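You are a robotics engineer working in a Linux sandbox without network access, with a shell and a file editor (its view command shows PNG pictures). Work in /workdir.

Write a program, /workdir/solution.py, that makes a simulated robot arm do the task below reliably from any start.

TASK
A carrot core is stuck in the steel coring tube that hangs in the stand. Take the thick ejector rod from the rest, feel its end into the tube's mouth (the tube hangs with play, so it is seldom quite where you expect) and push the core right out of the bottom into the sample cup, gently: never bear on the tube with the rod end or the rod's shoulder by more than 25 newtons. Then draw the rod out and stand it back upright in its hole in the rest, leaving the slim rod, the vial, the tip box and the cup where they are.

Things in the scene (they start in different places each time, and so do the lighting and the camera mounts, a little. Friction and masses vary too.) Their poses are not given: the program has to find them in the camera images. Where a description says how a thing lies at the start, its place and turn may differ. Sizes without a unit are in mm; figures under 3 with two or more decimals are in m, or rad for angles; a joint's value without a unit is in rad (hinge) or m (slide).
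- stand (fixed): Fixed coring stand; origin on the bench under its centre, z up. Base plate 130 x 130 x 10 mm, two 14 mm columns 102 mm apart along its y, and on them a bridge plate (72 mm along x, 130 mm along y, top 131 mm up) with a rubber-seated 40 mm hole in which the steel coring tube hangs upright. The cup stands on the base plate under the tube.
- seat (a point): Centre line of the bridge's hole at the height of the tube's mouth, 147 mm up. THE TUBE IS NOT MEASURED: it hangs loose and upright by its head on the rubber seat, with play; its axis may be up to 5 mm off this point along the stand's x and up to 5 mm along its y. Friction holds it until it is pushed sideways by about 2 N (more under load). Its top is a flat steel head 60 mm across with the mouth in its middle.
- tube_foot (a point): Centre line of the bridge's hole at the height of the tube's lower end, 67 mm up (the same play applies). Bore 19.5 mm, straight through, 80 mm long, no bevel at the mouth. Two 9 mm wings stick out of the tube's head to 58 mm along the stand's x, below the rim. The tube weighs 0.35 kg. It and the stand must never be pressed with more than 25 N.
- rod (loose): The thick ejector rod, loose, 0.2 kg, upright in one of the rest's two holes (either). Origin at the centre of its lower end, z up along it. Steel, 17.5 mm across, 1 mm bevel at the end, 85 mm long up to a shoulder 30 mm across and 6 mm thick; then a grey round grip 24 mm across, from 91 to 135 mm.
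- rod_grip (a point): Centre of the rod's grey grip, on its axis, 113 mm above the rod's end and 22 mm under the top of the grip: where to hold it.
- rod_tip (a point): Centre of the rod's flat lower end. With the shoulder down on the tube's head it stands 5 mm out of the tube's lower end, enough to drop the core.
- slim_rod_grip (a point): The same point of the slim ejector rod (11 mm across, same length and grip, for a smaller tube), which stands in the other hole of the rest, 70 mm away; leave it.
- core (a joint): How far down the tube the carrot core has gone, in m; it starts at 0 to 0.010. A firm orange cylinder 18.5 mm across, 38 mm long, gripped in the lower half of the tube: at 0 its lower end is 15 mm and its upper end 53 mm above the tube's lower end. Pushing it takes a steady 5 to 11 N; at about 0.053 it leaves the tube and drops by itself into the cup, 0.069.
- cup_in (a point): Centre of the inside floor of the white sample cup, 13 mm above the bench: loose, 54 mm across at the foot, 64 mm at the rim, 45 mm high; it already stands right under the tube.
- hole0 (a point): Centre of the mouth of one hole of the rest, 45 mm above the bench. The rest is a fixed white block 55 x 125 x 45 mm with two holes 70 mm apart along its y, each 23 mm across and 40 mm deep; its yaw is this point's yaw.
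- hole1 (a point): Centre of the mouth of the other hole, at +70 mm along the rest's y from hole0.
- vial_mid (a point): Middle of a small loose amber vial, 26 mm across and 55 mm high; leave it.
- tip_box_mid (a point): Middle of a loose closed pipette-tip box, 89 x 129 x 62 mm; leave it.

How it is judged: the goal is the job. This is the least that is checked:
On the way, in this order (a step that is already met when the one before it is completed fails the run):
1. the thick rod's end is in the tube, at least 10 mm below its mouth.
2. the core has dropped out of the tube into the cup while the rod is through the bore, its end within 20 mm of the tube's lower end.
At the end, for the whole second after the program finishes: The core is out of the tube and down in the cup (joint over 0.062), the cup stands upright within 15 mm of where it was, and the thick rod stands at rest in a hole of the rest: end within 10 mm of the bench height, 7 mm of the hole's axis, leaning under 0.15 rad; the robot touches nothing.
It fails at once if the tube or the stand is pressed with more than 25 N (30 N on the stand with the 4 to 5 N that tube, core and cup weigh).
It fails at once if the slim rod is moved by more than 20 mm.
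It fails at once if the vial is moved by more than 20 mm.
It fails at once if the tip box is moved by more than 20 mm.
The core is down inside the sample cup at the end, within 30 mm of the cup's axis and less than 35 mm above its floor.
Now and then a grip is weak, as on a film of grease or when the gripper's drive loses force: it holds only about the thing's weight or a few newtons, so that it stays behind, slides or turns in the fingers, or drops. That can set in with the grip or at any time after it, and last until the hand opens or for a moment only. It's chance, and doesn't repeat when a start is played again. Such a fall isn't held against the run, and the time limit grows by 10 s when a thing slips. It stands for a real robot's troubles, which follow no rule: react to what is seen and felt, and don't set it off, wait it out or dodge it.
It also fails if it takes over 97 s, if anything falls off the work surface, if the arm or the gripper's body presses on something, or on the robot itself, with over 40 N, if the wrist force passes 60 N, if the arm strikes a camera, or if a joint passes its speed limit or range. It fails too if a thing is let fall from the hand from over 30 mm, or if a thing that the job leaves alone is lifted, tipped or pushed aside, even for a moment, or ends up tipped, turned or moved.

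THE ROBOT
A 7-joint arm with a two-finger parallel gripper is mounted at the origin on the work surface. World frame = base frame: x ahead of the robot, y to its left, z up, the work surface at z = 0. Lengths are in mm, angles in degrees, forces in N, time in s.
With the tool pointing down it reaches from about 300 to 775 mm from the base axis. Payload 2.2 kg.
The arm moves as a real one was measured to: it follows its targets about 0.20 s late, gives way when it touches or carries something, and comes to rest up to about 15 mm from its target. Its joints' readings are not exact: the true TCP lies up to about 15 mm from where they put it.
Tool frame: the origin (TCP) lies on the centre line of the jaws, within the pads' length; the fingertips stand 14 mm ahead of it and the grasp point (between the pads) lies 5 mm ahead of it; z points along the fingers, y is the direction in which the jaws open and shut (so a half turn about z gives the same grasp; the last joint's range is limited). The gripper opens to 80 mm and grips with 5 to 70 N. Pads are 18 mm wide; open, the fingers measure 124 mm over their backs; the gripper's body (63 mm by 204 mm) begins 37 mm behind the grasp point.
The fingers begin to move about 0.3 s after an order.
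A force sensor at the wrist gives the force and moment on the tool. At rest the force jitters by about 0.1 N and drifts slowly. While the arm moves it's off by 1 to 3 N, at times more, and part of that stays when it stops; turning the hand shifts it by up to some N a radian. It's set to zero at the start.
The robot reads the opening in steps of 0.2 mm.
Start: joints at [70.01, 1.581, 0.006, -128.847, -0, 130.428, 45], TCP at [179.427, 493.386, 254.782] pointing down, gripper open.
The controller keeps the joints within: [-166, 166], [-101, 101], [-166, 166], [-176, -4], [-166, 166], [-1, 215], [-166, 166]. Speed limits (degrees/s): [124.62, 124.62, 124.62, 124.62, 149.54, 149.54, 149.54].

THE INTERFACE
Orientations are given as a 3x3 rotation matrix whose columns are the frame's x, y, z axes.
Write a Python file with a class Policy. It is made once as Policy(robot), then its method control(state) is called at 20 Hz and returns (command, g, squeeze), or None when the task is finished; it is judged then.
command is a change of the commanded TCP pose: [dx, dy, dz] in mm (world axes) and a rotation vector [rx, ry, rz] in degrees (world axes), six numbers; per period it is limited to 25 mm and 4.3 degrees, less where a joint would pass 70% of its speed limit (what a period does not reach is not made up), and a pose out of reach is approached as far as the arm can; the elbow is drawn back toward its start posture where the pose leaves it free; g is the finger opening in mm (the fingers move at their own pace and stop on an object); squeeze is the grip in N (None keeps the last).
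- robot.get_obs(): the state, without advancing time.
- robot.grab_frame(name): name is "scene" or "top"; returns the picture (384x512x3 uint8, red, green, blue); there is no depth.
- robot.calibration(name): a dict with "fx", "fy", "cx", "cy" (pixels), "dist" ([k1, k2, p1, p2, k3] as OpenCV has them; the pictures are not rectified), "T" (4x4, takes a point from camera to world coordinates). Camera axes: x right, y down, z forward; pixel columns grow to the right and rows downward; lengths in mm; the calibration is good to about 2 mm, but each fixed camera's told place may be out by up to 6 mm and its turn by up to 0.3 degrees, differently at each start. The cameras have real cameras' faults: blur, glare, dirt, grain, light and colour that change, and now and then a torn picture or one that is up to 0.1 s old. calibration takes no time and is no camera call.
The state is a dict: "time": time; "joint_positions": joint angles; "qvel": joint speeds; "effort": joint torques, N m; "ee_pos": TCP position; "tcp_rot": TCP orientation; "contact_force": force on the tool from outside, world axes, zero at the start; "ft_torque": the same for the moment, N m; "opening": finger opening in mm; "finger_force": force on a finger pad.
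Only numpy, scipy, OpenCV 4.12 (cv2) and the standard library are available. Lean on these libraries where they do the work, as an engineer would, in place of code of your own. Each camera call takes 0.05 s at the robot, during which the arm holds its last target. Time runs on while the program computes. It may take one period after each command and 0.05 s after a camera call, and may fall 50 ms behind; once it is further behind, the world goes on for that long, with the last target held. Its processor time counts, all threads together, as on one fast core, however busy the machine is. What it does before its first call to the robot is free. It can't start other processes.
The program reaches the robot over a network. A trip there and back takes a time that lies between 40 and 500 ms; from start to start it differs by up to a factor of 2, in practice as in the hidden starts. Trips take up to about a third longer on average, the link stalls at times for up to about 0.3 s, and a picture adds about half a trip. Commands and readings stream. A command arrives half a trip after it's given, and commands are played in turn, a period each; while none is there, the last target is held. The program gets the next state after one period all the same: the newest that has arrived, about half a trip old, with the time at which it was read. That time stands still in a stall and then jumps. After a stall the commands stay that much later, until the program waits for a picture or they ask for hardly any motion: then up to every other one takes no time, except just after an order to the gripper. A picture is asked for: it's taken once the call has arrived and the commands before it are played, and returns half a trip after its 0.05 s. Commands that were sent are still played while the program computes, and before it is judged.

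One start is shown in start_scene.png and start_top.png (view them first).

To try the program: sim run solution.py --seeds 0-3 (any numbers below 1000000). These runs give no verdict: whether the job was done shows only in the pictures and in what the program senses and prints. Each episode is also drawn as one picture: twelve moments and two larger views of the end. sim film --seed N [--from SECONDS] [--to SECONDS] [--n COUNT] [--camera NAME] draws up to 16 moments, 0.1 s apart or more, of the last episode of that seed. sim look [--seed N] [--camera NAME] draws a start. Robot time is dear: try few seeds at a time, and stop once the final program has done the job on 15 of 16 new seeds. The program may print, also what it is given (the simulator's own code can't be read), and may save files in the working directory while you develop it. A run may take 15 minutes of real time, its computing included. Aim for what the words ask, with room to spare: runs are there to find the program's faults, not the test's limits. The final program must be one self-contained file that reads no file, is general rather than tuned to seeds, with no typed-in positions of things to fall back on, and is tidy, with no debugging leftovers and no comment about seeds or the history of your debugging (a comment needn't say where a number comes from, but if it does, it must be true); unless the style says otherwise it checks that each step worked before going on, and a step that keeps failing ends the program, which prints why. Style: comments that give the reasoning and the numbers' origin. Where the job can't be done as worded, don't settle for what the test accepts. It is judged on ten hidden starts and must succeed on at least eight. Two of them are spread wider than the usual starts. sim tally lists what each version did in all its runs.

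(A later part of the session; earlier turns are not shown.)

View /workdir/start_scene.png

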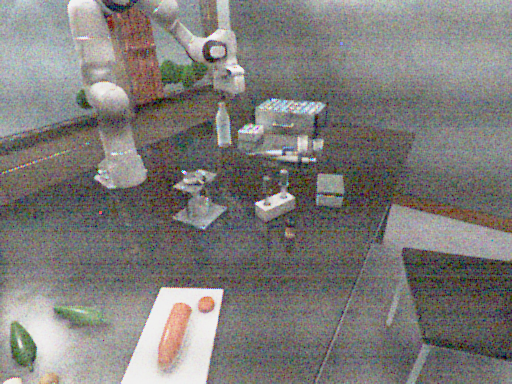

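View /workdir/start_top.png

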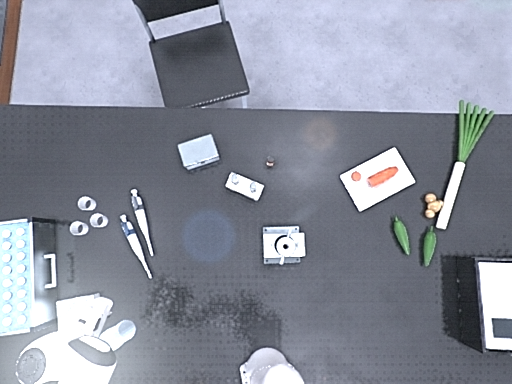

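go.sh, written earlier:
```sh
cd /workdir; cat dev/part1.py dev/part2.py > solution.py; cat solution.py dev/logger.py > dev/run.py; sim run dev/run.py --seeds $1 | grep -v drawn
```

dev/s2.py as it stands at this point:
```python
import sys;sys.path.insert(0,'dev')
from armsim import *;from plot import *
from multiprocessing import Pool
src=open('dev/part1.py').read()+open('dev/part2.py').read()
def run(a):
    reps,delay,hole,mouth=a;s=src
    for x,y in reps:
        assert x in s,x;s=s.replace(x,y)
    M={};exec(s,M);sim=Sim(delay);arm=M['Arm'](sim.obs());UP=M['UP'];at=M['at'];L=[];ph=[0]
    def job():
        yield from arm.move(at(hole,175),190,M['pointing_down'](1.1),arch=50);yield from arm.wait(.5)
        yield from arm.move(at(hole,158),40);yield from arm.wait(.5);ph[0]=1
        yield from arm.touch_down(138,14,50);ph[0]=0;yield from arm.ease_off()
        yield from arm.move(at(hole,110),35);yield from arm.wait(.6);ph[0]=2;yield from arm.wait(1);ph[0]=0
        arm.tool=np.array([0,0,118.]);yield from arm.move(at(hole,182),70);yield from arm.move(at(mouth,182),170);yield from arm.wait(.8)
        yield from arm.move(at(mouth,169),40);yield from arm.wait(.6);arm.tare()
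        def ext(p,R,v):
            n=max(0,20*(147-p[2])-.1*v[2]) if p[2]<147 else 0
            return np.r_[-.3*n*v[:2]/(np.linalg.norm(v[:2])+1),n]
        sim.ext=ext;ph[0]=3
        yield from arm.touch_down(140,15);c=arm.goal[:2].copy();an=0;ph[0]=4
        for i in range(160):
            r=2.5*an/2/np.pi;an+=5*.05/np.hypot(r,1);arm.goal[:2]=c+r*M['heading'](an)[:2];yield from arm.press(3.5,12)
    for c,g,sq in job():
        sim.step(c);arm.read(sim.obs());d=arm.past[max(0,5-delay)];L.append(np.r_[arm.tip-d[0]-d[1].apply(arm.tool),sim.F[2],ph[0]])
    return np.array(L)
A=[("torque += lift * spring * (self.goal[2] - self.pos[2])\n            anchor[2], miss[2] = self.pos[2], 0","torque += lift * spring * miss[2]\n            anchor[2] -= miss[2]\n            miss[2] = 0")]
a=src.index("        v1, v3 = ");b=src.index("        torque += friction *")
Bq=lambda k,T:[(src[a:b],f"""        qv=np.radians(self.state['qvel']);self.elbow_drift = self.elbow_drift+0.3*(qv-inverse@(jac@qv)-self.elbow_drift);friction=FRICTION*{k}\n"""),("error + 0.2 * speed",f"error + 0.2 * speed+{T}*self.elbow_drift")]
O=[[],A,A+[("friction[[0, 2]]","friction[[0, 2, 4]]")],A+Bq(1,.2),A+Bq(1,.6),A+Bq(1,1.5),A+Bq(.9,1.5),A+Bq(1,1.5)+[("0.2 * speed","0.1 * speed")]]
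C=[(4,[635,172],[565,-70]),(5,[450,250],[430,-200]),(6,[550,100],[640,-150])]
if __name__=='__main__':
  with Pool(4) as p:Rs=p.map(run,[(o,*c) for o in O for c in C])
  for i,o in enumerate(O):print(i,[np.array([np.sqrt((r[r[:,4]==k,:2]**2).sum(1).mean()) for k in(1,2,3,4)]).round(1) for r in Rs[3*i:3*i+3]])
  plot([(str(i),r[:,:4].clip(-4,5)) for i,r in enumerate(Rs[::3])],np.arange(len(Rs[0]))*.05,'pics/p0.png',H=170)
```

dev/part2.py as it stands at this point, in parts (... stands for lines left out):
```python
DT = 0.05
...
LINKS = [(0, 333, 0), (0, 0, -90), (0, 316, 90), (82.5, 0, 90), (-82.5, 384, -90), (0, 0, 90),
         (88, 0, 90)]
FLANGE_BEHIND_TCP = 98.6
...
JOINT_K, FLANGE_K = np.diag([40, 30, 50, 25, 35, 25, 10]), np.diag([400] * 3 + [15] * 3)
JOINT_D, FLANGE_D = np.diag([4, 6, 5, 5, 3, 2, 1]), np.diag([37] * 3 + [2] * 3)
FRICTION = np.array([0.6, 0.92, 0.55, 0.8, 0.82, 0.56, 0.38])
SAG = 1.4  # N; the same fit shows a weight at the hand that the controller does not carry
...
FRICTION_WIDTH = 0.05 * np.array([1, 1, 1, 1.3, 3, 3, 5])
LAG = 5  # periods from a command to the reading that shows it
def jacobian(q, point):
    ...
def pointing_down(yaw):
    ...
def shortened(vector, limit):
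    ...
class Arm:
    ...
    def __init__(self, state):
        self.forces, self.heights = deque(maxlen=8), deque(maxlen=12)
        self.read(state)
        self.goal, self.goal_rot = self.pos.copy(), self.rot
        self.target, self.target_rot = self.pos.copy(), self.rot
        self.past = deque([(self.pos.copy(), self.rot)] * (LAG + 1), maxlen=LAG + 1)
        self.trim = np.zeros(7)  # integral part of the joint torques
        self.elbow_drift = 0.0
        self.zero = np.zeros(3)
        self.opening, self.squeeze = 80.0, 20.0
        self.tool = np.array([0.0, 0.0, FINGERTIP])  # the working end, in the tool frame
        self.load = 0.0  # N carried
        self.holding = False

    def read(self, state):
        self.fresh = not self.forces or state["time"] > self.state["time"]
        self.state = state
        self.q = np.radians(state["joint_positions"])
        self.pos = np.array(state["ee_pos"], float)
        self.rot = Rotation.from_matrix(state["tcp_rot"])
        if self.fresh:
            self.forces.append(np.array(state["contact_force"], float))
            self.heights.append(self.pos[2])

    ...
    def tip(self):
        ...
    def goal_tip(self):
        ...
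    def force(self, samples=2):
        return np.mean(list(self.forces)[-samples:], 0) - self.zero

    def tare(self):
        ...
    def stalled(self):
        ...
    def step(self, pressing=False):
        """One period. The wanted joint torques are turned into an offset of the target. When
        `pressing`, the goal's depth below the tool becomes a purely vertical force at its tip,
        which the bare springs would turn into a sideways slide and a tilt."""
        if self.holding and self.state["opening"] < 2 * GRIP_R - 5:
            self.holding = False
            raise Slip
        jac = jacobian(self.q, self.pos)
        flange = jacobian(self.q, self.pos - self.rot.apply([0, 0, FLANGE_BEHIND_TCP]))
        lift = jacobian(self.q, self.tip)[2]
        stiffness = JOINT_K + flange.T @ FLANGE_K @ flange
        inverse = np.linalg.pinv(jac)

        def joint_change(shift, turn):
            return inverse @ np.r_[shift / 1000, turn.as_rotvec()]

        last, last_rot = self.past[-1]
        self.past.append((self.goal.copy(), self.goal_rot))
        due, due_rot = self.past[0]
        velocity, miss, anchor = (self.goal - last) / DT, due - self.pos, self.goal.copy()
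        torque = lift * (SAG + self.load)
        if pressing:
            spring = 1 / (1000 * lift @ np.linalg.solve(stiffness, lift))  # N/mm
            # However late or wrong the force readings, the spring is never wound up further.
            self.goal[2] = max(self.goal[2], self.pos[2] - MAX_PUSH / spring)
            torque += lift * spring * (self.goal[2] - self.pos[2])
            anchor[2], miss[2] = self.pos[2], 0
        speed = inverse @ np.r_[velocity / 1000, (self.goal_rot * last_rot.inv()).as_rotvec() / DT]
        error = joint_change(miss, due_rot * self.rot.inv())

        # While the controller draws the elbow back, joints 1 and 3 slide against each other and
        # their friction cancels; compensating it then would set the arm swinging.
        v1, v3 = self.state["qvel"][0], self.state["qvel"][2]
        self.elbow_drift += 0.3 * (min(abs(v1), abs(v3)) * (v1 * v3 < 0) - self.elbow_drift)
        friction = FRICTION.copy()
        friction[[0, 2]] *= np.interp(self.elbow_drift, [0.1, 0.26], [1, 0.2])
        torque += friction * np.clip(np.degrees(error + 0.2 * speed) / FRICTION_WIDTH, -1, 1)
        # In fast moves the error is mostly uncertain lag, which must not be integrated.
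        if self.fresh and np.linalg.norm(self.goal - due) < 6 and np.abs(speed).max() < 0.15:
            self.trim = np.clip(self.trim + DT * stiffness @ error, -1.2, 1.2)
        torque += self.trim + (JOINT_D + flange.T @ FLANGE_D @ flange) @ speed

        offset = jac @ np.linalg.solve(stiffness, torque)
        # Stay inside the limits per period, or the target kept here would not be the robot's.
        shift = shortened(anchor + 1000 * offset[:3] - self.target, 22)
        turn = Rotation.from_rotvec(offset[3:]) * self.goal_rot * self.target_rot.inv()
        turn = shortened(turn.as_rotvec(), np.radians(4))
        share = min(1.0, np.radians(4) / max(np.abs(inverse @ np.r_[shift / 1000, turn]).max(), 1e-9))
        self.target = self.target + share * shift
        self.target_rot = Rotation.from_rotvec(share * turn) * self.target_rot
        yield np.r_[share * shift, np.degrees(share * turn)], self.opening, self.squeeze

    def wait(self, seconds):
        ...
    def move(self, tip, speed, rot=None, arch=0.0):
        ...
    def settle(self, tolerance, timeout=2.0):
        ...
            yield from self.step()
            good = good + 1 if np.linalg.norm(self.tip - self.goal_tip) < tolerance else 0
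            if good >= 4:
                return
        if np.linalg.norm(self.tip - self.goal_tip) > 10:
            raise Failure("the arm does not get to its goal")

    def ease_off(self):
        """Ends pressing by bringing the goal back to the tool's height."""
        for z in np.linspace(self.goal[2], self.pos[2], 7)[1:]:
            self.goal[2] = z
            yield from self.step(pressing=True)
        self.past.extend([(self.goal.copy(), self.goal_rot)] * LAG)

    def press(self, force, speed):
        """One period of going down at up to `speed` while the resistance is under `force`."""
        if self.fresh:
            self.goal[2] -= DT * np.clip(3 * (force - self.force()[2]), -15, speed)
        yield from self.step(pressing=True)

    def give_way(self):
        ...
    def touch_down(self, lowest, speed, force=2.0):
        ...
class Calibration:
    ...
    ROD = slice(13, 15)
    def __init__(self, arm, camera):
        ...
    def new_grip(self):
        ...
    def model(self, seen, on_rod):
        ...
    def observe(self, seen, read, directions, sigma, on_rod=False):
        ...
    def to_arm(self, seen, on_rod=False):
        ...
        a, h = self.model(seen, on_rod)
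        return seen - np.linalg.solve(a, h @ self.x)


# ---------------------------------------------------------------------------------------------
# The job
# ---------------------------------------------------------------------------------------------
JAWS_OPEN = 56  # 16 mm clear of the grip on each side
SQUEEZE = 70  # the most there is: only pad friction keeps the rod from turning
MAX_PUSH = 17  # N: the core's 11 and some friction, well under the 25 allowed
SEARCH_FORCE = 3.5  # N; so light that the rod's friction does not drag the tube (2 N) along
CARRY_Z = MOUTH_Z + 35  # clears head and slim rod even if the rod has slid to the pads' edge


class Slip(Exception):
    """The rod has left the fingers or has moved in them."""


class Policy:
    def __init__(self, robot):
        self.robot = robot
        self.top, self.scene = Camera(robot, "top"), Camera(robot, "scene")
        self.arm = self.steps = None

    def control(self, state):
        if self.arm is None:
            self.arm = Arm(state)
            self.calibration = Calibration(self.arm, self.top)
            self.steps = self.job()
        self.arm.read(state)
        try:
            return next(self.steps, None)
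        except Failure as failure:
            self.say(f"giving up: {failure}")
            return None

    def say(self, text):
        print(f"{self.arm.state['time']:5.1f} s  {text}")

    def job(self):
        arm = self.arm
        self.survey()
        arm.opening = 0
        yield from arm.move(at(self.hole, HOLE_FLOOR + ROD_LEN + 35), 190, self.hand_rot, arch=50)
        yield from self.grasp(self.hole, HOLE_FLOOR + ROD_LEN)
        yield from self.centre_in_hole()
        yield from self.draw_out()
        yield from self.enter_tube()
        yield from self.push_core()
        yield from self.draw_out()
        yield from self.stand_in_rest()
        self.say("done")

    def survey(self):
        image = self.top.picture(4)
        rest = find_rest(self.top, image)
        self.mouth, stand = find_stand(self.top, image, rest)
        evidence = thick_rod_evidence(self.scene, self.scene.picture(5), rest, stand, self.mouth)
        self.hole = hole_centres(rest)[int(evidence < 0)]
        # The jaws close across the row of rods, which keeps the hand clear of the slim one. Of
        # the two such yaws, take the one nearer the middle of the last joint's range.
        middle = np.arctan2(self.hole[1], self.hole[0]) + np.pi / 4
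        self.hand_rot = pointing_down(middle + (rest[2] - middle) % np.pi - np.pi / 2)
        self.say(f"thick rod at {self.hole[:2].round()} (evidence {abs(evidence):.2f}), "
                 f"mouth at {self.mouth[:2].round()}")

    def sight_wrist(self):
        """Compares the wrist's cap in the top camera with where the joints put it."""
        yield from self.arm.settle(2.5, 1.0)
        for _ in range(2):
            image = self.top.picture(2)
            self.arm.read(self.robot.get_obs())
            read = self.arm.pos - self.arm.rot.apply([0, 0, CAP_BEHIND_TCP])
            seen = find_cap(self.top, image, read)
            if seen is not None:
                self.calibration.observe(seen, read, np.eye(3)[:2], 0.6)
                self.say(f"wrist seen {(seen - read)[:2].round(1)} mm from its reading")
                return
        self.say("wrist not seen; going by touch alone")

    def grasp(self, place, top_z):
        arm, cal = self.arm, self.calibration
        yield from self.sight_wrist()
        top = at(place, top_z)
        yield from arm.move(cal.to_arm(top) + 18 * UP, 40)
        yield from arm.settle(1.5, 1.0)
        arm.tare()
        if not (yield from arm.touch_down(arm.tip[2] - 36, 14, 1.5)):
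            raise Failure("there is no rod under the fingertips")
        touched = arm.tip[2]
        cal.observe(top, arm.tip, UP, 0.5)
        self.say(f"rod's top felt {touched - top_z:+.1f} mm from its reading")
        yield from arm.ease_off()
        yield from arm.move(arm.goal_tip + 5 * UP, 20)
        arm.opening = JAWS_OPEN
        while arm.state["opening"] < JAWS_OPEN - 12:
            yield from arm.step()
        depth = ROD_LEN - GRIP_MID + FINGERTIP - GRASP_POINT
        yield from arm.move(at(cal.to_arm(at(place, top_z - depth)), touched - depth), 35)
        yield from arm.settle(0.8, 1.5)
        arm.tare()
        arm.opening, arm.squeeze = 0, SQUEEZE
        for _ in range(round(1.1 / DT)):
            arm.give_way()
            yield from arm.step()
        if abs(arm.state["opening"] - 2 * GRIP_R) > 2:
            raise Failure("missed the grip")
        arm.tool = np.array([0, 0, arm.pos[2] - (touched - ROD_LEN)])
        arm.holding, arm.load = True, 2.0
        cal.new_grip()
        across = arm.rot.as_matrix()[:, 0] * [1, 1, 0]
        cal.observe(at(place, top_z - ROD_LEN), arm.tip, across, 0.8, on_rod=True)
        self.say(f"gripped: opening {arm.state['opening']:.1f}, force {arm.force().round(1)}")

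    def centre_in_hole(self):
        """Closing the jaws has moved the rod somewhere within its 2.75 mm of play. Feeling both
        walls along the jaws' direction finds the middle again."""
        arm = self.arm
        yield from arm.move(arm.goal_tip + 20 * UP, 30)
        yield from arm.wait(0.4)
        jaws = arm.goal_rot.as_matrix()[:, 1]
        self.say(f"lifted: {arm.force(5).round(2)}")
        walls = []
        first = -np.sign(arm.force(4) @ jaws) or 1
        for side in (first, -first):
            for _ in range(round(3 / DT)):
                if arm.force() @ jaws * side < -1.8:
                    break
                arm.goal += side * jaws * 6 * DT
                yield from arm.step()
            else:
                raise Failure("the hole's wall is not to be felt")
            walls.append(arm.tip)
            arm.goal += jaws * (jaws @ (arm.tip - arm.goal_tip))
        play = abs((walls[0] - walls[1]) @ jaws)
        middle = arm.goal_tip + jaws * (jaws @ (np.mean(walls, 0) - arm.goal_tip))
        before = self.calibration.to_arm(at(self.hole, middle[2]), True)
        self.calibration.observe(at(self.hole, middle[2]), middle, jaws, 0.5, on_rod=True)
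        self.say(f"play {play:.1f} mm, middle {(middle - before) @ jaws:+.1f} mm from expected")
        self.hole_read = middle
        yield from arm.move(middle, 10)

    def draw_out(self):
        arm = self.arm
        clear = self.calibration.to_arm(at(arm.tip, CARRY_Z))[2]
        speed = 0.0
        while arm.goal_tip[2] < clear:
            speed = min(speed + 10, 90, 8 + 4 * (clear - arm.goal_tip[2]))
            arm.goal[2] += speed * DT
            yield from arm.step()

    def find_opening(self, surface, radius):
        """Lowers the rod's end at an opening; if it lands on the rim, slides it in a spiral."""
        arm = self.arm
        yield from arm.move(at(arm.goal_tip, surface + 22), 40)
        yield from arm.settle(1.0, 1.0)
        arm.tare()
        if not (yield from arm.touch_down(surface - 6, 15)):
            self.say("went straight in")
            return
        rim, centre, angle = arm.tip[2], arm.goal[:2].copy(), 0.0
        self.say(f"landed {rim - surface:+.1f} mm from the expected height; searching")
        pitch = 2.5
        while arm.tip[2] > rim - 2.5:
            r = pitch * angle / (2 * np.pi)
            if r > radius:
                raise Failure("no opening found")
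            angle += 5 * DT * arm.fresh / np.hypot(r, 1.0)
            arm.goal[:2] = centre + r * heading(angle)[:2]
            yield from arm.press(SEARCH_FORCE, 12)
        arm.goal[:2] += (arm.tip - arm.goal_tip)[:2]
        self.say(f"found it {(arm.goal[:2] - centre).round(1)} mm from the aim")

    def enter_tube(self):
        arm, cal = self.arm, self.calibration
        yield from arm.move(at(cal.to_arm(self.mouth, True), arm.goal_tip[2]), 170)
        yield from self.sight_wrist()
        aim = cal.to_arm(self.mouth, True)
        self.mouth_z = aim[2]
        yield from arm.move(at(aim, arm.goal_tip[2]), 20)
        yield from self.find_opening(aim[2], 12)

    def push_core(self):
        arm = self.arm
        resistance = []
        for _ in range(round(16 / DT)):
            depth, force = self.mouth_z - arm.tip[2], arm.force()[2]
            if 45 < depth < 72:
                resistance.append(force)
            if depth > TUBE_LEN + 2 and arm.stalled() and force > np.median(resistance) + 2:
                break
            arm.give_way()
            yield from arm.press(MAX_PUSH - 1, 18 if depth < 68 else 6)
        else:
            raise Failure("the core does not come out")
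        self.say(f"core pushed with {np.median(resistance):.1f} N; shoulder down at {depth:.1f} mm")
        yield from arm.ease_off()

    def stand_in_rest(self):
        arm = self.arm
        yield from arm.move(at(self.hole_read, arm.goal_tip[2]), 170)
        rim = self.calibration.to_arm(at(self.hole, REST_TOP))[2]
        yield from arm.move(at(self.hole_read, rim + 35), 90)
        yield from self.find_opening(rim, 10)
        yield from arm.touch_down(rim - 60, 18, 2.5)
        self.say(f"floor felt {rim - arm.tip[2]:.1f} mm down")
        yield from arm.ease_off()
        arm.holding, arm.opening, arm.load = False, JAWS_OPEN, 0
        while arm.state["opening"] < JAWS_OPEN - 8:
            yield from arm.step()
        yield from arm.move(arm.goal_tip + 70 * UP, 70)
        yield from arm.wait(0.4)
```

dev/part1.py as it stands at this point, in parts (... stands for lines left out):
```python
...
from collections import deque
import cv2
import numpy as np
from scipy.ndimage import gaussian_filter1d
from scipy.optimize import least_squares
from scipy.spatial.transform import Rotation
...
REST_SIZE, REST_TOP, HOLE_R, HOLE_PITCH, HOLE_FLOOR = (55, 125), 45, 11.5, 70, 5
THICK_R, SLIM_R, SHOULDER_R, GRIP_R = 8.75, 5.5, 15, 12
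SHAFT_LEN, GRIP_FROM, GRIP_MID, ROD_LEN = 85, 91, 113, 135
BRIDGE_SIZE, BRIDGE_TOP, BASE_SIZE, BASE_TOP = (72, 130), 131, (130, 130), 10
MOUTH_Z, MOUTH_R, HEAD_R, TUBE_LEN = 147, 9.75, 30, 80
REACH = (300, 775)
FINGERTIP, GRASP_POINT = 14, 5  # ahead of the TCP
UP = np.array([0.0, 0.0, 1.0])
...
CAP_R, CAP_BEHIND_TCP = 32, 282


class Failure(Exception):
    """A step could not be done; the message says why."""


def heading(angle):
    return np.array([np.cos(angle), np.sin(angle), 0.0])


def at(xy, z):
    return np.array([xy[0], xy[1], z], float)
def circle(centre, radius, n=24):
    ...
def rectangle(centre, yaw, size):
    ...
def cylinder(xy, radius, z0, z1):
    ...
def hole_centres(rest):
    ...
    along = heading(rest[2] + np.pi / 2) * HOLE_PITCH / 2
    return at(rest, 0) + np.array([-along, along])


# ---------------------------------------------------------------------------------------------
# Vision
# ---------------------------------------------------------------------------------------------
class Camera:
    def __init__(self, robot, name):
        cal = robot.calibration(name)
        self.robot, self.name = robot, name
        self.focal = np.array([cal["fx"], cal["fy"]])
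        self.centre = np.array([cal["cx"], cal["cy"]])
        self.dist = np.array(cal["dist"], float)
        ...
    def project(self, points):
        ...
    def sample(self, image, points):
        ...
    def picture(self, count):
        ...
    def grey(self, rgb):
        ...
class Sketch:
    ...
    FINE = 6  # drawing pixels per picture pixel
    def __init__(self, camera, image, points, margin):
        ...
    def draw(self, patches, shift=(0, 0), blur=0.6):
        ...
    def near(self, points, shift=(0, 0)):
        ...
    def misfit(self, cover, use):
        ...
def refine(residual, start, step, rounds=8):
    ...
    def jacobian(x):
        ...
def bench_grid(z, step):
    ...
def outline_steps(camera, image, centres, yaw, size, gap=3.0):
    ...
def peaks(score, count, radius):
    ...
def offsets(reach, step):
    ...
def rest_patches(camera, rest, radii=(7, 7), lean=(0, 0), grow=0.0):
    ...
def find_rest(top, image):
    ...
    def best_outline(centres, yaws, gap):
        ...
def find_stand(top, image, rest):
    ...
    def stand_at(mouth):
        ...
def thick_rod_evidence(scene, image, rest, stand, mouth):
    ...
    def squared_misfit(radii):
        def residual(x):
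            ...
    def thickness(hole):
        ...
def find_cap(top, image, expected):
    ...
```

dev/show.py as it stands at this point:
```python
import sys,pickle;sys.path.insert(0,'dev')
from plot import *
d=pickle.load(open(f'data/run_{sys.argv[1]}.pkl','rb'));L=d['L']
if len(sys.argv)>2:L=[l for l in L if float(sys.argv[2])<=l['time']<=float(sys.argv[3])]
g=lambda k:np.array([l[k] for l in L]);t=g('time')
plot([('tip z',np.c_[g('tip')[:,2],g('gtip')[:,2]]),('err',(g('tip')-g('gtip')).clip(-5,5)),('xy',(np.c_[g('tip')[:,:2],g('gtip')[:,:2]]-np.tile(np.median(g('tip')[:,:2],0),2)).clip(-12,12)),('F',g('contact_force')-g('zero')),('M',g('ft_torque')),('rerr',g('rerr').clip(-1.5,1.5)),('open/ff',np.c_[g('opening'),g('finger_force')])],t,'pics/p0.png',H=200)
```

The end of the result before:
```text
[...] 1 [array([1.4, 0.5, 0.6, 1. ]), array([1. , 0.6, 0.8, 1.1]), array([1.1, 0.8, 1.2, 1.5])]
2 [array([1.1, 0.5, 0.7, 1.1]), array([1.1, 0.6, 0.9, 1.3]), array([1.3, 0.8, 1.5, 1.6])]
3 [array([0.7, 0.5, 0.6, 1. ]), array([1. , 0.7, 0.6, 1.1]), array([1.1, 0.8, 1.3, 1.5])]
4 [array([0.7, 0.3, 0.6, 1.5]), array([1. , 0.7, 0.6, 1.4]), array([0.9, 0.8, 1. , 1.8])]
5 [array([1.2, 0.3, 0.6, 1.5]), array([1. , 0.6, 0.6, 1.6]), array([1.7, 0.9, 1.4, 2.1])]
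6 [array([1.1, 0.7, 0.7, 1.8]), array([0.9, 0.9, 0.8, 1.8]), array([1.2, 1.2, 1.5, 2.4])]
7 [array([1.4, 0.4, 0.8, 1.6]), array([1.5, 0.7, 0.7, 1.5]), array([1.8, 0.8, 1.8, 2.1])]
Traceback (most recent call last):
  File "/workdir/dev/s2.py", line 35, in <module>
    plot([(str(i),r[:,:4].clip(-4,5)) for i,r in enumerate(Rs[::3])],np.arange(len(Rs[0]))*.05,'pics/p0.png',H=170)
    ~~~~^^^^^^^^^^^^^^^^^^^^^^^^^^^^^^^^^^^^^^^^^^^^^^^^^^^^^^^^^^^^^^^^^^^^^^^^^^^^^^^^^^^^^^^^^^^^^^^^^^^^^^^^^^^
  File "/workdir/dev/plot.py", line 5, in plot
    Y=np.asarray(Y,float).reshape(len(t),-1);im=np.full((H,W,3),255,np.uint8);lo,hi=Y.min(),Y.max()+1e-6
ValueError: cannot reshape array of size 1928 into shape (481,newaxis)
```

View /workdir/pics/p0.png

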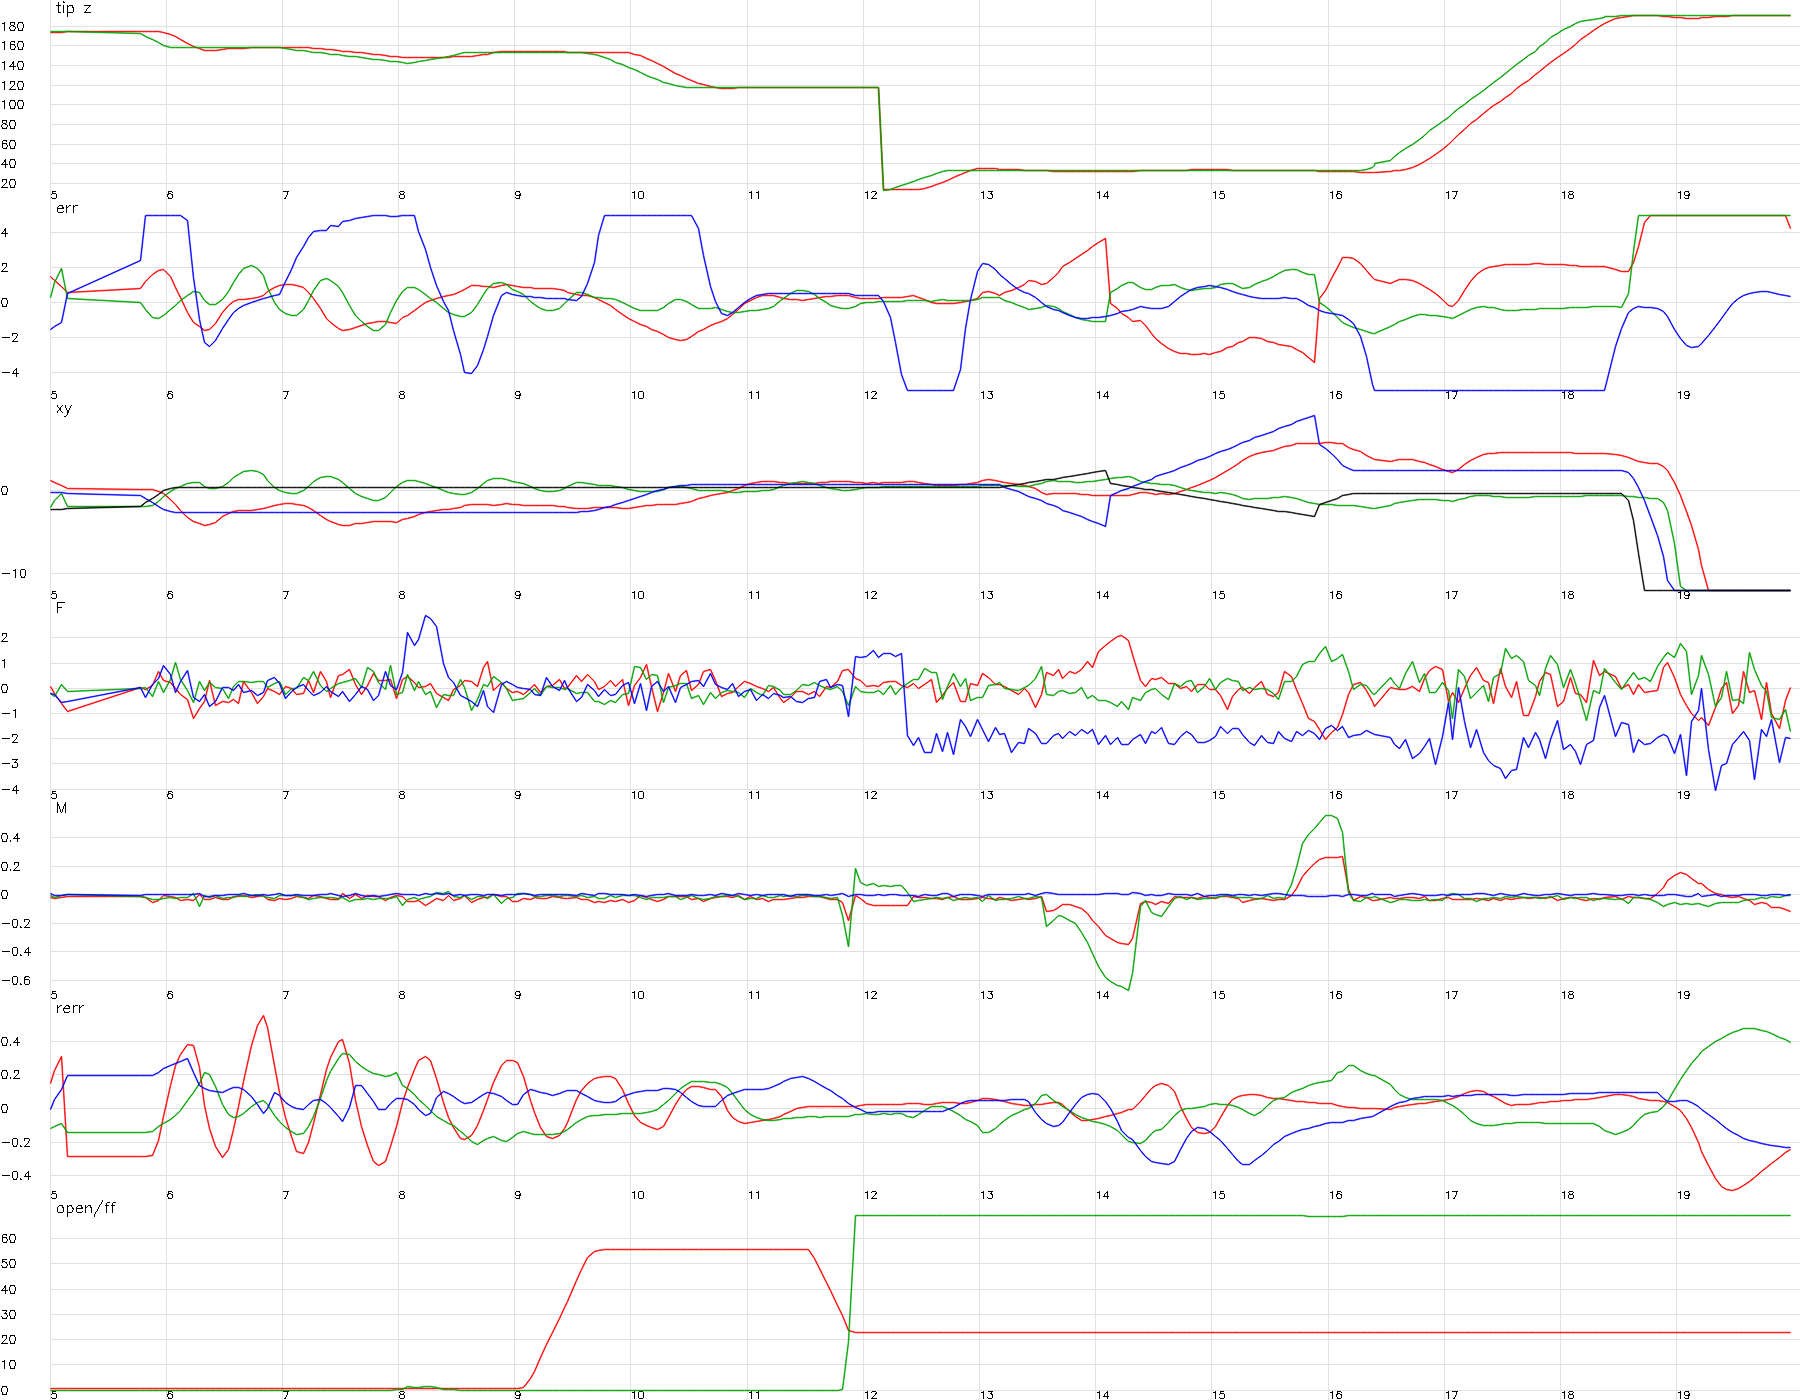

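```bash
cd /workdir; python3 - <<'E'
s=open('dev/part2.py').read()
def rep(a,b):
    global s
    assert a in s,a;s=s.replace(a,b)
rep("torque += lift * spring * (self.goal[2] - self.pos[2])\n            anchor[2], miss[2] = self.pos[2], 0","torque += lift * spring * miss[2]\n            anchor[2] -= miss[2]\n            miss[2] = 0")
a=s.index("        # While the controller draws");b=s.index("        # In fast moves")
s=s[:a]+'''        # Friction is met in the direction each joint has to go in the next 0.2 s. That includes
        # the elbow's drift back to its start posture; leaving it out sets the arm swinging.
        measured = np.radians(self.state["qvel"])
        self.elbow_drift += 0.3 * (measured - inverse @ jac @ measured - self.elbow_drift)
        ahead = np.degrees(error + 0.2 * (speed + self.elbow_drift))
        torque += FRICTION * np.clip(ahead / FRICTION_WIDTH, -1, 1)
'''+s[b:]
rep("self.elbow_drift = 0.0","self.elbow_drift = np.zeros(7)")
rep('''        def joint_change(shift, turn):
            return inverse @ np.r_[shift / 1000, turn.as_rotvec()]

''','')
rep("error = joint_change(miss, due_rot * self.rot.inv())","error = inverse @ np.r_[miss / 1000, (due_rot * self.rot.inv()).as_rotvec()]")
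rep("self.zero = np.zeros(3)","self.zero = np.zeros(6)")
rep('self.forces.append(np.array(state["contact_force"], float))','self.forces.append(np.r_[state["contact_force"], state["ft_torque"]])')
rep('''        return np.mean(list(self.forces)[-samples:], 0) - self.zero
''','''        return (np.mean(list(self.forces)[-samples:], 0) - self.zero)[:3]

    def side_force(self):
        """Sideways force at the rod's end, from the moment: that is several times less noisy."""
        moment = (np.mean(list(self.forces)[-2:], 0) - self.zero)[3:]
        return np.cross(UP, moment) / ROD_LEVER
''')
rep("LAG = 5 ","ROD_LEVER = 0.32  # m; measured ratio of moment to sideways force at the held rod's end\nLAG = 5 ")
rep("raise Slip\n",'raise Slip("the fingers have shut on nothing")\n        if np.linalg.norm(self.force()) > 30:\n            raise Failure("the hand has run into something")\n')
rep("np.clip(3 * (force","np.clip(2.5 * (force")
rep("MAX_PUSH / spring)","MAX_PUSH / spring + LAG * DT * min(velocity[2], 0))")
rep('''    def ease_off(self):''','''    def open_jaws(self):
        self.holding, self.load, self.opening = False, 0.0, JAWS_OPEN
        for _ in range(round(3 / DT)):
            if self.state["opening"] > JAWS_OPEN - 10:
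                return
            yield from self.step()
        raise Failure("the fingers do not open")

    def close_jaws(self):
        """Shuts the fingers, following the force of the one that touches first."""
        self.opening = 0
        readings = deque(maxlen=5)
        for i in range(round(3 / DT)):
            self.give_way()
            yield from self.step()
            if self.fresh:
                readings.append(self.state["opening"])
            if len(readings) == 5 and max(readings) < 2 * GRIP_R + 4 and np.ptp(readings) < 0.5:
                return

    def ease_off(self):''')
rep("for i in range(round(3 / DT)):\n            self.give","for _ in range(round(3 / DT)):\n            self.give")
rep("self.opening, self.squeeze = 80.0, 20.0","self.opening = 0.0")
rep("self.opening, self.squeeze\n","self.opening, SQUEEZE\n")
rep('''DT = 0.05
''','''DT = 0.05
JAWS_OPEN = 56  # 16 mm clear of the grip on each side
SQUEEZE = 70  # the most there is: only pad friction keeps the rod from turning
MAX_PUSH = 16  # N: the core's 11 and some friction, well under the 25 allowed
''')
s=s[:s.index("JAWS_OPEN = 56",s.index("# The job"))]
s+='''SEARCH_FORCE = 3.5  # N; so light that the rod's friction does not drag the tube (2 N) along
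SEARCH_PITCH = 2.5  # the mouth catches the rod within 2 mm: 1 of clearance and 1 of bevel
CARRY_Z = MOUTH_Z + 24  # for the rod's end: over the tube's head and the slim rod
GRIP_DEPTH = ROD_LEN - GRIP_MID + FINGERTIP - GRASP_POINT  # fingertips below the rod's top
# A weak grip lets the rod slide up only 13 mm, until its shoulder meets the fingertips. Deeper
# than this, its end must really be in an opening; the core starts 27 mm down.
SURELY_IN = 18


class Socket:
    """An opening that the rod can stand in: its hole in the rest, or the tube."""

    def __init__(self, name, rim, depth):
        self.name = name
        self.rim = rim  # centre of the opening as the top camera sees it
        self.top = rim + (ROD_LEN - depth) * UP  # of the rod when it is right down
        self.felt = None  # xy in joint readings at which the hand has had the rod in it


class Policy:
    def __init__(self, robot):
        self.robot = robot
        self.top, self.scene = Camera(robot, "top"), Camera(robot, "scene")
        self.arm = None

    def control(self, state):
        if self.arm is None:
            self.arm = Arm(state)
            self.calibration = Calibration(self.arm, self.top)
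            self.steps = self.job()
        self.arm.read(state)
        try:
            return next(self.steps, None)
        except Failure as failure:
            self.say(f"giving up: {failure}")
            return None

    def say(self, text):
        print(f"{self.arm.state['time']:5.1f} s  {text}")

    def job(self):
        """Every pass starts with a new grip on the rod where it stands, and goes on from there."""
        self.survey()
        self.socket, core_out = self.hole, False
        yield from self.approach()
        for _ in range(5):
            try:
                yield from self.grasp()
                if self.socket is self.hole and not core_out:
                    yield from self.centre_in_hole()
                    yield from self.carry_to(self.tube)
                    if not (yield from self.enter(8)):
                        yield from self.return_rod()
                        raise Slip("the mouth was not found; the rod may have turned in the grip")
                if self.socket is self.tube:
                    yield from self.push_core()
                    core_out = True
                    yield from self.return_rod()
                yield from self.let_go()
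                self.say("done")
                return
            except Slip as slip:
                self.say(f"new grip needed: {slip}")
                yield from self.let_go()
        raise Failure("the rod cannot be held")

    def survey(self):
        image = self.top.picture(4)
        rest = find_rest(self.top, image)
        mouth, stand = find_stand(self.top, image, rest)
        evidence = thick_rod_evidence(self.scene, self.scene.picture(5), rest, stand, mouth)
        holes = [Socket("hole", at(h, REST_TOP), REST_TOP - HOLE_FLOOR) for h in hole_centres(rest)]
        self.hole, self.other_hole = holes if evidence >= 0 else holes[::-1]
        self.doubtful = abs(evidence) < 0.4
        self.tube = Socket("tube", mouth, SHAFT_LEN)
        # The jaws close across the row of rods, which keeps the hand clear of the slim one. Of
        # the two such yaws, take the one nearer the middle of the last joint's range.
        middle = np.arctan2(rest[1], rest[0]) + np.pi / 4
        self.yaw = middle + (rest[2] - middle) % np.pi - np.pi / 2
        self.say(f"thick rod at {self.hole.rim[:2].round()} (evidence {abs(evidence):.2f}), "
                 f"mouth at {mouth[:2].round()}")

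    def approach(self):
        yield from self.arm.move(self.hole.top + 35 * UP, 190, pointing_down(self.yaw), arch=50)
        yield from self.sight_wrist()

    def sight_wrist(self):
        """Compares the wrist's cap in the top camera with where the joints put it."""
        yield from self.arm.settle(2.5, 1.0)
        for _ in range(2):
            image = self.top.picture(2)
            self.arm.read(self.robot.get_obs())
            read = self.arm.pos - self.arm.rot.apply([0, 0, CAP_BEHIND_TCP])
            seen = find_cap(self.top, image, read)
            if seen is not None:
                self.calibration.observe(seen, read, np.eye(3)[:2], 0.8)
                self.say(f"wrist seen {(seen - read)[:2].round(1)} mm from its reading")
                return
        self.say("wrist not seen; going by touch alone")

    def aim(self, z, on_rod=False):
        """Joint-reading coordinates of the point at true height z on the socket's axis."""
        point = self.calibration.to_arm(at(self.socket.rim, z), on_rod)
        return point if self.socket.felt is None else at(self.socket.felt, point[2])

    def feel_rod_top(self):
        """Touches the rod's top with shut fingers. That shows it is there and gives its height;
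        the joints alone may be out by as much as the 15 mm left under the gripper's body."""
        arm, socket = self.arm, self.socket
        arm.opening = 0
        expected = self.aim(socket.top[2])
        # In the tube the rod may still be standing on the core, up to 58 mm higher.
        start = expected + 18 * UP if socket is self.hole else at(expected, arm.goal_tip[2])
        yield from arm.move(start, 40, pointing_down(self.yaw))
        while arm.state["opening"] > 6:
            yield from arm.step()
        yield from arm.settle(1.5, 1.0)
        arm.tare()
        if not (yield from arm.touch_down(expected[2] - 18, 14, 1.5)):
            yield from arm.ease_off()
            yield from arm.move(start, 60)
            raise Failure(f"the rod is not standing in the {socket.name}")
        touched = arm.tip
        if socket is self.hole:
            self.calibration.observe(socket.top, touched, UP, 0.5)
        self.say(f"rod's top felt {touched[2] - expected[2]:+.1f} mm from where expected")
        yield from arm.ease_off()
        yield from arm.move(arm.goal_tip + 4 * UP, 20)
        return touched[2]

    def grasp(self):
        arm, socket = self.arm, self.socket
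        top = yield from self.feel_rod_top()
        yield from arm.open_jaws()
        yield from arm.move(at(self.aim(socket.top[2] - GRIP_DEPTH), top - GRIP_DEPTH), 35)
        yield from arm.settle(0.8, 1.5)
        arm.tare()
        yield from arm.close_jaws()
        # The pads read about 1 mm into the grip; less means they only caught its side.
        if not -2.5 < arm.state["opening"] - 2 * GRIP_R < 1.5:
            self.yaw += np.radians(50) * np.sign(arm.q[6])
            raise Slip(f"the jaws shut to {arm.state['opening']:.1f} mm; turning the hand")
        arm.tool = np.array([0, 0, arm.pos[2] - (top - ROD_LEN)])
        arm.holding, arm.load = True, 2.0
        self.say(f"gripped: opening {arm.state['opening']:.1f}, force {arm.force().round(1)}")

    def centre_in_hole(self):
        """Ties the rod's end to the hole's centre as the camera saw it. Across the pads the rod
        has stayed where it stood; along the jaws it was shifted within its 2.75 mm of play, so
        the middle is found again by feeling both walls."""
        arm, cal = self.arm, self.calibration
        across, jaws = arm.goal_rot.as_matrix().T[:2]
        cal.new_grip()
        cal.observe(at(self.hole.rim, HOLE_FLOOR), arm.tip, across, 0.8, on_rod=True)
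        yield from arm.move(arm.goal_tip + 5 * UP, 10)
        yield from arm.wait(0.5)
        weight = -arm.force(5)[2]
        walls = []
        first = 1 if arm.side_force() @ jaws < 0 else -1
        for side in (first * jaws, -first * jaws):
            start = arm.tip
            while arm.side_force() @ side > -0.9:
                if (arm.goal_tip - start) @ side > 20:
                    raise Slip("the hole's wall is not to be felt")
                arm.goal += side * 6 * DT
                yield from arm.step()
            walls.append(arm.tip)
            arm.goal += jaws * (jaws @ (arm.tip - arm.goal_tip))
        play = abs((walls[0] - walls[1]) @ jaws)
        middle = arm.goal_tip + jaws * (jaws @ (np.mean(walls, 0) - arm.goal_tip))
        self.say(f"rod weighs {weight:.1f} N and has {play:.1f} mm of play; grip {((middle-cal.to_arm(at(self.hole.rim, HOLE_FLOOR + 5)))@jaws):.1f}")
        yield from arm.move(middle, 10)
        if play > 2 * HOLE_R - THICK_R - SLIM_R + 1:  # thick rod 5.5 mm, slim rod 12 mm
            yield from arm.move(middle - 5 * UP, 10)
            if self.doubtful and weight < 1.5:
                self.socket = self.hole = self.other_hole
                self.doubtful = False
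                raise Slip("this is the slim rod")
            raise Slip("the rod is loose in the fingers")
        cal.observe(at(self.hole.rim, HOLE_FLOOR + 5), middle, jaws, 0.5, on_rod=True)
        self.hole.felt = middle[:2]

    def carry_to(self, socket):
        """Draws the rod straight up, then takes it to just above another socket."""
        arm = self.arm
        clear, speed = self.aim(CARRY_Z)[2], 0.0
        while arm.goal_tip[2] < clear:
            speed = min(speed + 10, 100, 20 + 5 * (clear - arm.goal_tip[2]))
            arm.goal[2] += speed * DT
            yield from arm.step()
        while arm.tip[2] < clear - 12:
            yield from arm.step()
        self.socket = socket
        yield from arm.move(self.aim(CARRY_Z, True), 170, arch=12)
        if socket.felt is None:
            yield from self.sight_wrist()
        yield from arm.move(self.aim(socket.rim[2] + 20, True), 100)
        yield from arm.settle(1.0, 1.0)

    def enter(self, radius):
        """Lowers the rod's end into the socket. If it lands on the rim, it is slid over it in a
        spiral out to `radius`, pressing lightly, until it drops. Returns whether it went in."""
        arm = self.arm
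        arm.tare()
        rim = self.aim(self.socket.rim[2])[2]
        centre, angle = arm.goal[:2].copy(), 0.0
        landed = yield from arm.touch_down(rim - 5, 15)
        while True:
            if landed:
                # The rim's height is known, so any difference is the rod having slid.
                self.say(f"landed {arm.tip[2] - rim:+.1f} mm from the expected height")
                arm.tool[2] += arm.tip[2] - rim
                while arm.tip[2] > rim - 2.5:
                    r = SEARCH_PITCH * angle / (2 * np.pi)
                    if r > radius:
                        yield from arm.ease_off()
                        return False
                    angle += 5 * DT * arm.fresh / np.hypot(r, 1.0)  # 5 mm/s along the spiral
                    arm.goal[:2] = centre + r * heading(angle)[:2]
                    yield from arm.press(SEARCH_FORCE, 12)
                arm.goal[:2] += (arm.tip - arm.goal_tip)[:2]
            while arm.tip[2] > rim - SURELY_IN and not (arm.stalled() and arm.force()[2] > 6):
                arm.give_way()
                yield from arm.press(9, 18)
            landed = arm.tip[2] > rim - SURELY_IN
            if not landed:
                self.socket.felt = arm.tip[:2]
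                self.say(f"in the {self.socket.name}, {(arm.tip - at(centre, 0))[:2].round(1)} mm from the aim")
                return True

    def push_core(self):
        """Pushes until the shoulder is down on the head, which puts the rod's end through."""
        arm = self.arm
        rim, steady = self.aim(MOUTH_Z)[2], []
        for _ in range(round(20 / DT)):
            depth, force = rim - arm.tip[2], arm.force()[2]
            if 45 < depth < 70:
                steady.append(force)
            # A stop is the shoulder if it is at the right depth and harder than the core was.
            enough = np.median(steady) + 2 if steady and depth > TUBE_LEN + 2 else MAX_PUSH
            if arm.stalled() and force > min(enough, MAX_PUSH - 3):
                break
            arm.give_way()
            # When the core lets go, the arm's spring throws the shoulder at the head: creep.
            yield from arm.press(MAX_PUSH, 18 if depth < 70 else 6)
        self.tube.felt = arm.tip[:2]
        yield from arm.ease_off()
        if abs(depth - SHAFT_LEN) > 3:
            raise Slip(f"the push ended at {depth:.1f} mm instead of {SHAFT_LEN}")
        self.say(f"shoulder down at {depth:.1f} mm: the core is out {np.median(steady or [0]):.1f}")

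    def return_rod(self):
        arm = self.arm
        yield from self.carry_to(self.hole)
        if not (yield from self.enter(12)):
            raise Failure("the rod's hole is not to be found")
        rim = self.aim(REST_TOP)[2]
        # 2.5 N: the floor has taken the rod's weight.
        while not (arm.force(3)[2] > 2.5 and np.ptp(list(arm.heights)[-4:]) < 0.5):
            arm.give_way()
            yield from arm.press(9, 18)
        self.say(f"rod's end on the hole's floor, {rim - arm.tip[2]:.1f} mm down")
        yield from arm.ease_off()

    def let_go(self):
        """Opens the hand and lifts it until the fingertips are clear above the rod."""
        arm = self.arm
        arm.tool = np.array([0.0, 0.0, FINGERTIP])
        arm.goal = arm.pos.copy()
        yield from arm.open_jaws()
        yield from arm.move(arm.goal_tip + (GRIP_DEPTH + 28) * UP, 70)
        yield from arm.settle(3, 1.0)
'''
rep("class Camera","class Camera") if 0 else None
open('dev/part2.py','w').write(s)
s=open('dev/part1.py').read()
rep('''def heading(angle):''','''class Slip(Exception):
    """The rod has left the fingers or has moved in them: it has to be gripped anew."""


def heading(angle):''')
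open('dev/part1.py','w').write(s)
E
sed -i "s/g('contact_force')-g('zero')/g('contact_force')-g('zero')[:,:3]/" dev/show.py
bash dev/go.sh 2-7
```

```text
seed 2: ran (93.48 s, 0.66 s of it while the program computed)
  peaks (forces smoothed over 0.04 s; joint_speed as a share of its limit): {'wrist_N': 4.53, 'joint_speed': 0.3}
  printed:
      0.0 s  thick rod at [609. 191.] (evidence 0.90), mouth at [ 528. -140.]
      6.2 s  wrist seen [ 1.8 -2. ] mm from its reading
      8.5 s  rod's top felt +8.3 mm from where expected
     12.7 s  gripped: opening 22.8, force [ 0.3 -0.2  0.2]
     16.1 s  rod weighs 2.1 N and has 6.3 mm of play; grip -0.7
     22.0 s  wrist not seen; going by touch alone
     24.1 s  landed +0.0 mm from the expected height
     49.8 s  in the hole, [-0.1  1.3] mm from the aim
     51.0 s  rod's end on the hole's floor, 39.9 mm down
     51.4 s  new grip needed: the mouth was not found; the rod may have turned in the grip
     57.5 s  rod's top felt -0.0 mm from where expected
     61.6 s  gripped: opening 22.8, force [-0.1 -0.2  0.1]
     64.9 s  rod weighs 2.3 N and has 6.1 mm of play; grip 0.5
     70.2 s  wrist seen [2.7 1.9] mm from its reading
     73.5 s  in the tube, [0.5 0.4] mm from the aim
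     79.7 s  shoulder down at 85.0 mm: the core is out 2.6
     88.2 s  in the hole, [ 0.4 -1.2] mm from the aim
     89.5 s  rod's end on the hole's floor, 40.0 mm down
     92.0 s  done
    log 44057
seed 3: ran (50.78 s, 0.6 s of it while the program computed)
  peaks (forces smoothed over 0.04 s; joint_speed as a share of its limit): {'wrist_N': 5.08, 'joint_speed': 0.38}
  printed:
      0.0 s  thick rod at [457. 177.] (evidence 0.86), mouth at [ 554. -122.]
      5.2 s  wrist seen [ 0.3 -3.5] mm from its reading
      7.6 s  rod's top felt +6.5 mm from where expected
     11.9 s  gripped: opening 22.8, force [-0.5 -0.3  1.1]
     15.6 s  rod weighs 1.9 N and has 6.4 mm of play; grip 0.0
     21.6 s  wrist seen [0.3 0.5] mm from its reading
     24.0 s  landed +0.2 mm from the expected height
     30.6 s  in the tube, [-1.  -3.3] mm from the aim
     36.5 s  shoulder down at 84.9 mm: the core is out 2.1
     44.9 s  in the hole, [-0.4  0.1] mm from the aim
     46.3 s  rod's end on the hole's floor, 40.0 mm down
     49.2 s  done
    log 45465
seed 4: ran (106.87 s, 0.59 s of it while the program computed)
  peaks (forces smoothed over 0.04 s; joint_speed as a share of its limit): {'wrist_N': 5.94, 'joint_speed': 0.34}
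  printed:
      0.0 s  thick rod at [530. 182.] (evidence 1.06), mouth at [589. -94.]
      5.4 s  wrist seen [-3.1 -0.9] mm from its reading
      7.7 s  rod's top felt +7.1 mm from where expected
     11.5 s  gripped: opening 23.0, force [0.  0.5 0.2]
     15.2 s  rod weighs 0.0 N and has 8.9 mm of play; grip 2.8
     16.4 s  new grip needed: the fingers have shut on nothing
     22.1 s  rod's top felt -0.2 mm from where expected
     26.1 s  gripped: opening 22.8, force [ 0.4  0.5 -0. ]
     29.5 s  rod weighs 2.1 N and has 6.1 mm of play; grip 0.8
     35.2 s  wrist seen [-5.4  5.6] mm from its reading
     38.4 s  landed +0.0 mm from the expected height
     63.4 s  in the hole, [-0.   0.4] mm from the aim
     64.9 s  rod's end on the hole's floor, 41.3 mm down
     65.2 s  new grip needed: the mouth was not found; the rod may have turned in the grip
     71.5 s  rod's top felt -0.3 mm from where expected
     75.5 s  gripped: opening 22.8, force [ 0.2 -0.3 -0.2]
     78.4 s  rod weighs 2.3 N and has 5.6 mm of play; grip 1.4
     83.2 s  wrist seen [-5.2  6.4] mm from its reading
     87.1 s  in the tube, [-0.  -0.1] mm from the aim
     93.3 s  shoulder down at 84.9 mm: the core is out 2.2
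    101.5 s  in the hole, [-0.3 -0.6] mm from the aim
    103.0 s  rod's end on the hole's floor, 40.1 mm down
    105.5 s  done
    log 43185
seed 5: ran (53.43 s, 0.42 s of it while the program computed)
  peaks (forces smoothed over 0.04 s; joint_speed as a share of its limit): {'wrist_N': 5.39, 'joint_speed': 0.31}
  printed:
      0.0 s  thick rod at [502. 112.] (evidence 0.15), mouth at [ 644. -146.]
      6.2 s  wrist seen [-0.9 -1.5] mm from its reading
      8.7 s  rod's top felt +6.9 mm from where expected
     13.5 s  gripped: opening 22.8, force [-0.2 -0.3 -0. ]
     17.0 s  rod weighs 2.4 N and has 6.6 mm of play; grip 0.1
     22.8 s  wrist not seen; going by touch alone
     25.8 s  landed +0.5 mm from the expected height
     33.1 s  in the tube, [ 1.5 -3. ] mm from the aim
     39.0 s  shoulder down at 85.0 mm: the core is out 2.0
     47.4 s  in the hole, [0.3 0.1] mm from the aim
     48.8 s  rod's end on the hole's floor, 40.3 mm down
     51.8 s  done
    log 44107
seed 6: ran (43.24 s, 0.51 s of it while the program computed)
  peaks (forces smoothed over 0.04 s; joint_speed as a share of its limit): {'wrist_N': 5.13, 'joint_speed': 0.47}
  printed:
      0.0 s  thick rod at [478. 199.] (evidence 0.52), mouth at [499. -64.]
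      5.0 s  wrist seen [-2.1 -1.8] mm from its reading
      7.2 s  rod's top felt +6.8 mm from where expected
     11.0 s  gripped: opening 22.8, force [-0.6 -0.6  1.7]
     14.4 s  rod weighs 1.8 N and has 6.5 mm of play; grip -0.4
     19.6 s  wrist seen [-1.4  1.7] mm from its reading
     23.2 s  in the tube, [-0.1 -0.1] mm from the aim
     29.1 s  shoulder down at 84.9 mm: the core is out 2.0
     37.4 s  in the hole, [ 0.1 -0.1] mm from the aim
     38.8 s  rod's end on the hole's floor, 39.8 mm down
     41.7 s  done
    log 46795
seed 7: ran (50.59 s, 0.61 s of it while the program computed)
  peaks (forces smoothed over 0.04 s; joint_speed as a share of its limit): {'wrist_N': 5.09, 'joint_speed': 0.34}
  printed:
      0.0 s  thick rod at [536.  62.] (evidence 0.64), mouth at [641. -55.]
      5.9 s  wrist seen [-3.1 -1.2] mm from its reading
      8.3 s  rod's top felt +7.0 mm from where expected
     12.2 s  gripped: opening 22.8, force [-0.2 -0.6  2.2]
     16.0 s  rod weighs 1.6 N and has 6.5 mm of play; grip -0.7
     21.1 s  wrist not seen; going by touch alone
     24.2 s  landed +0.4 mm from the expected height
     31.0 s  in the tube, [-0.4 -4.9] mm from the aim
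     37.0 s  shoulder down at 85.1 mm: the core is out 2.1
     44.6 s  in the hole, [-1.3 -0.4] mm from the aim
     46.0 s  rod's end on the hole's floor, 40.2 mm down
     49.0 s  done
    log 42840
6 run
```

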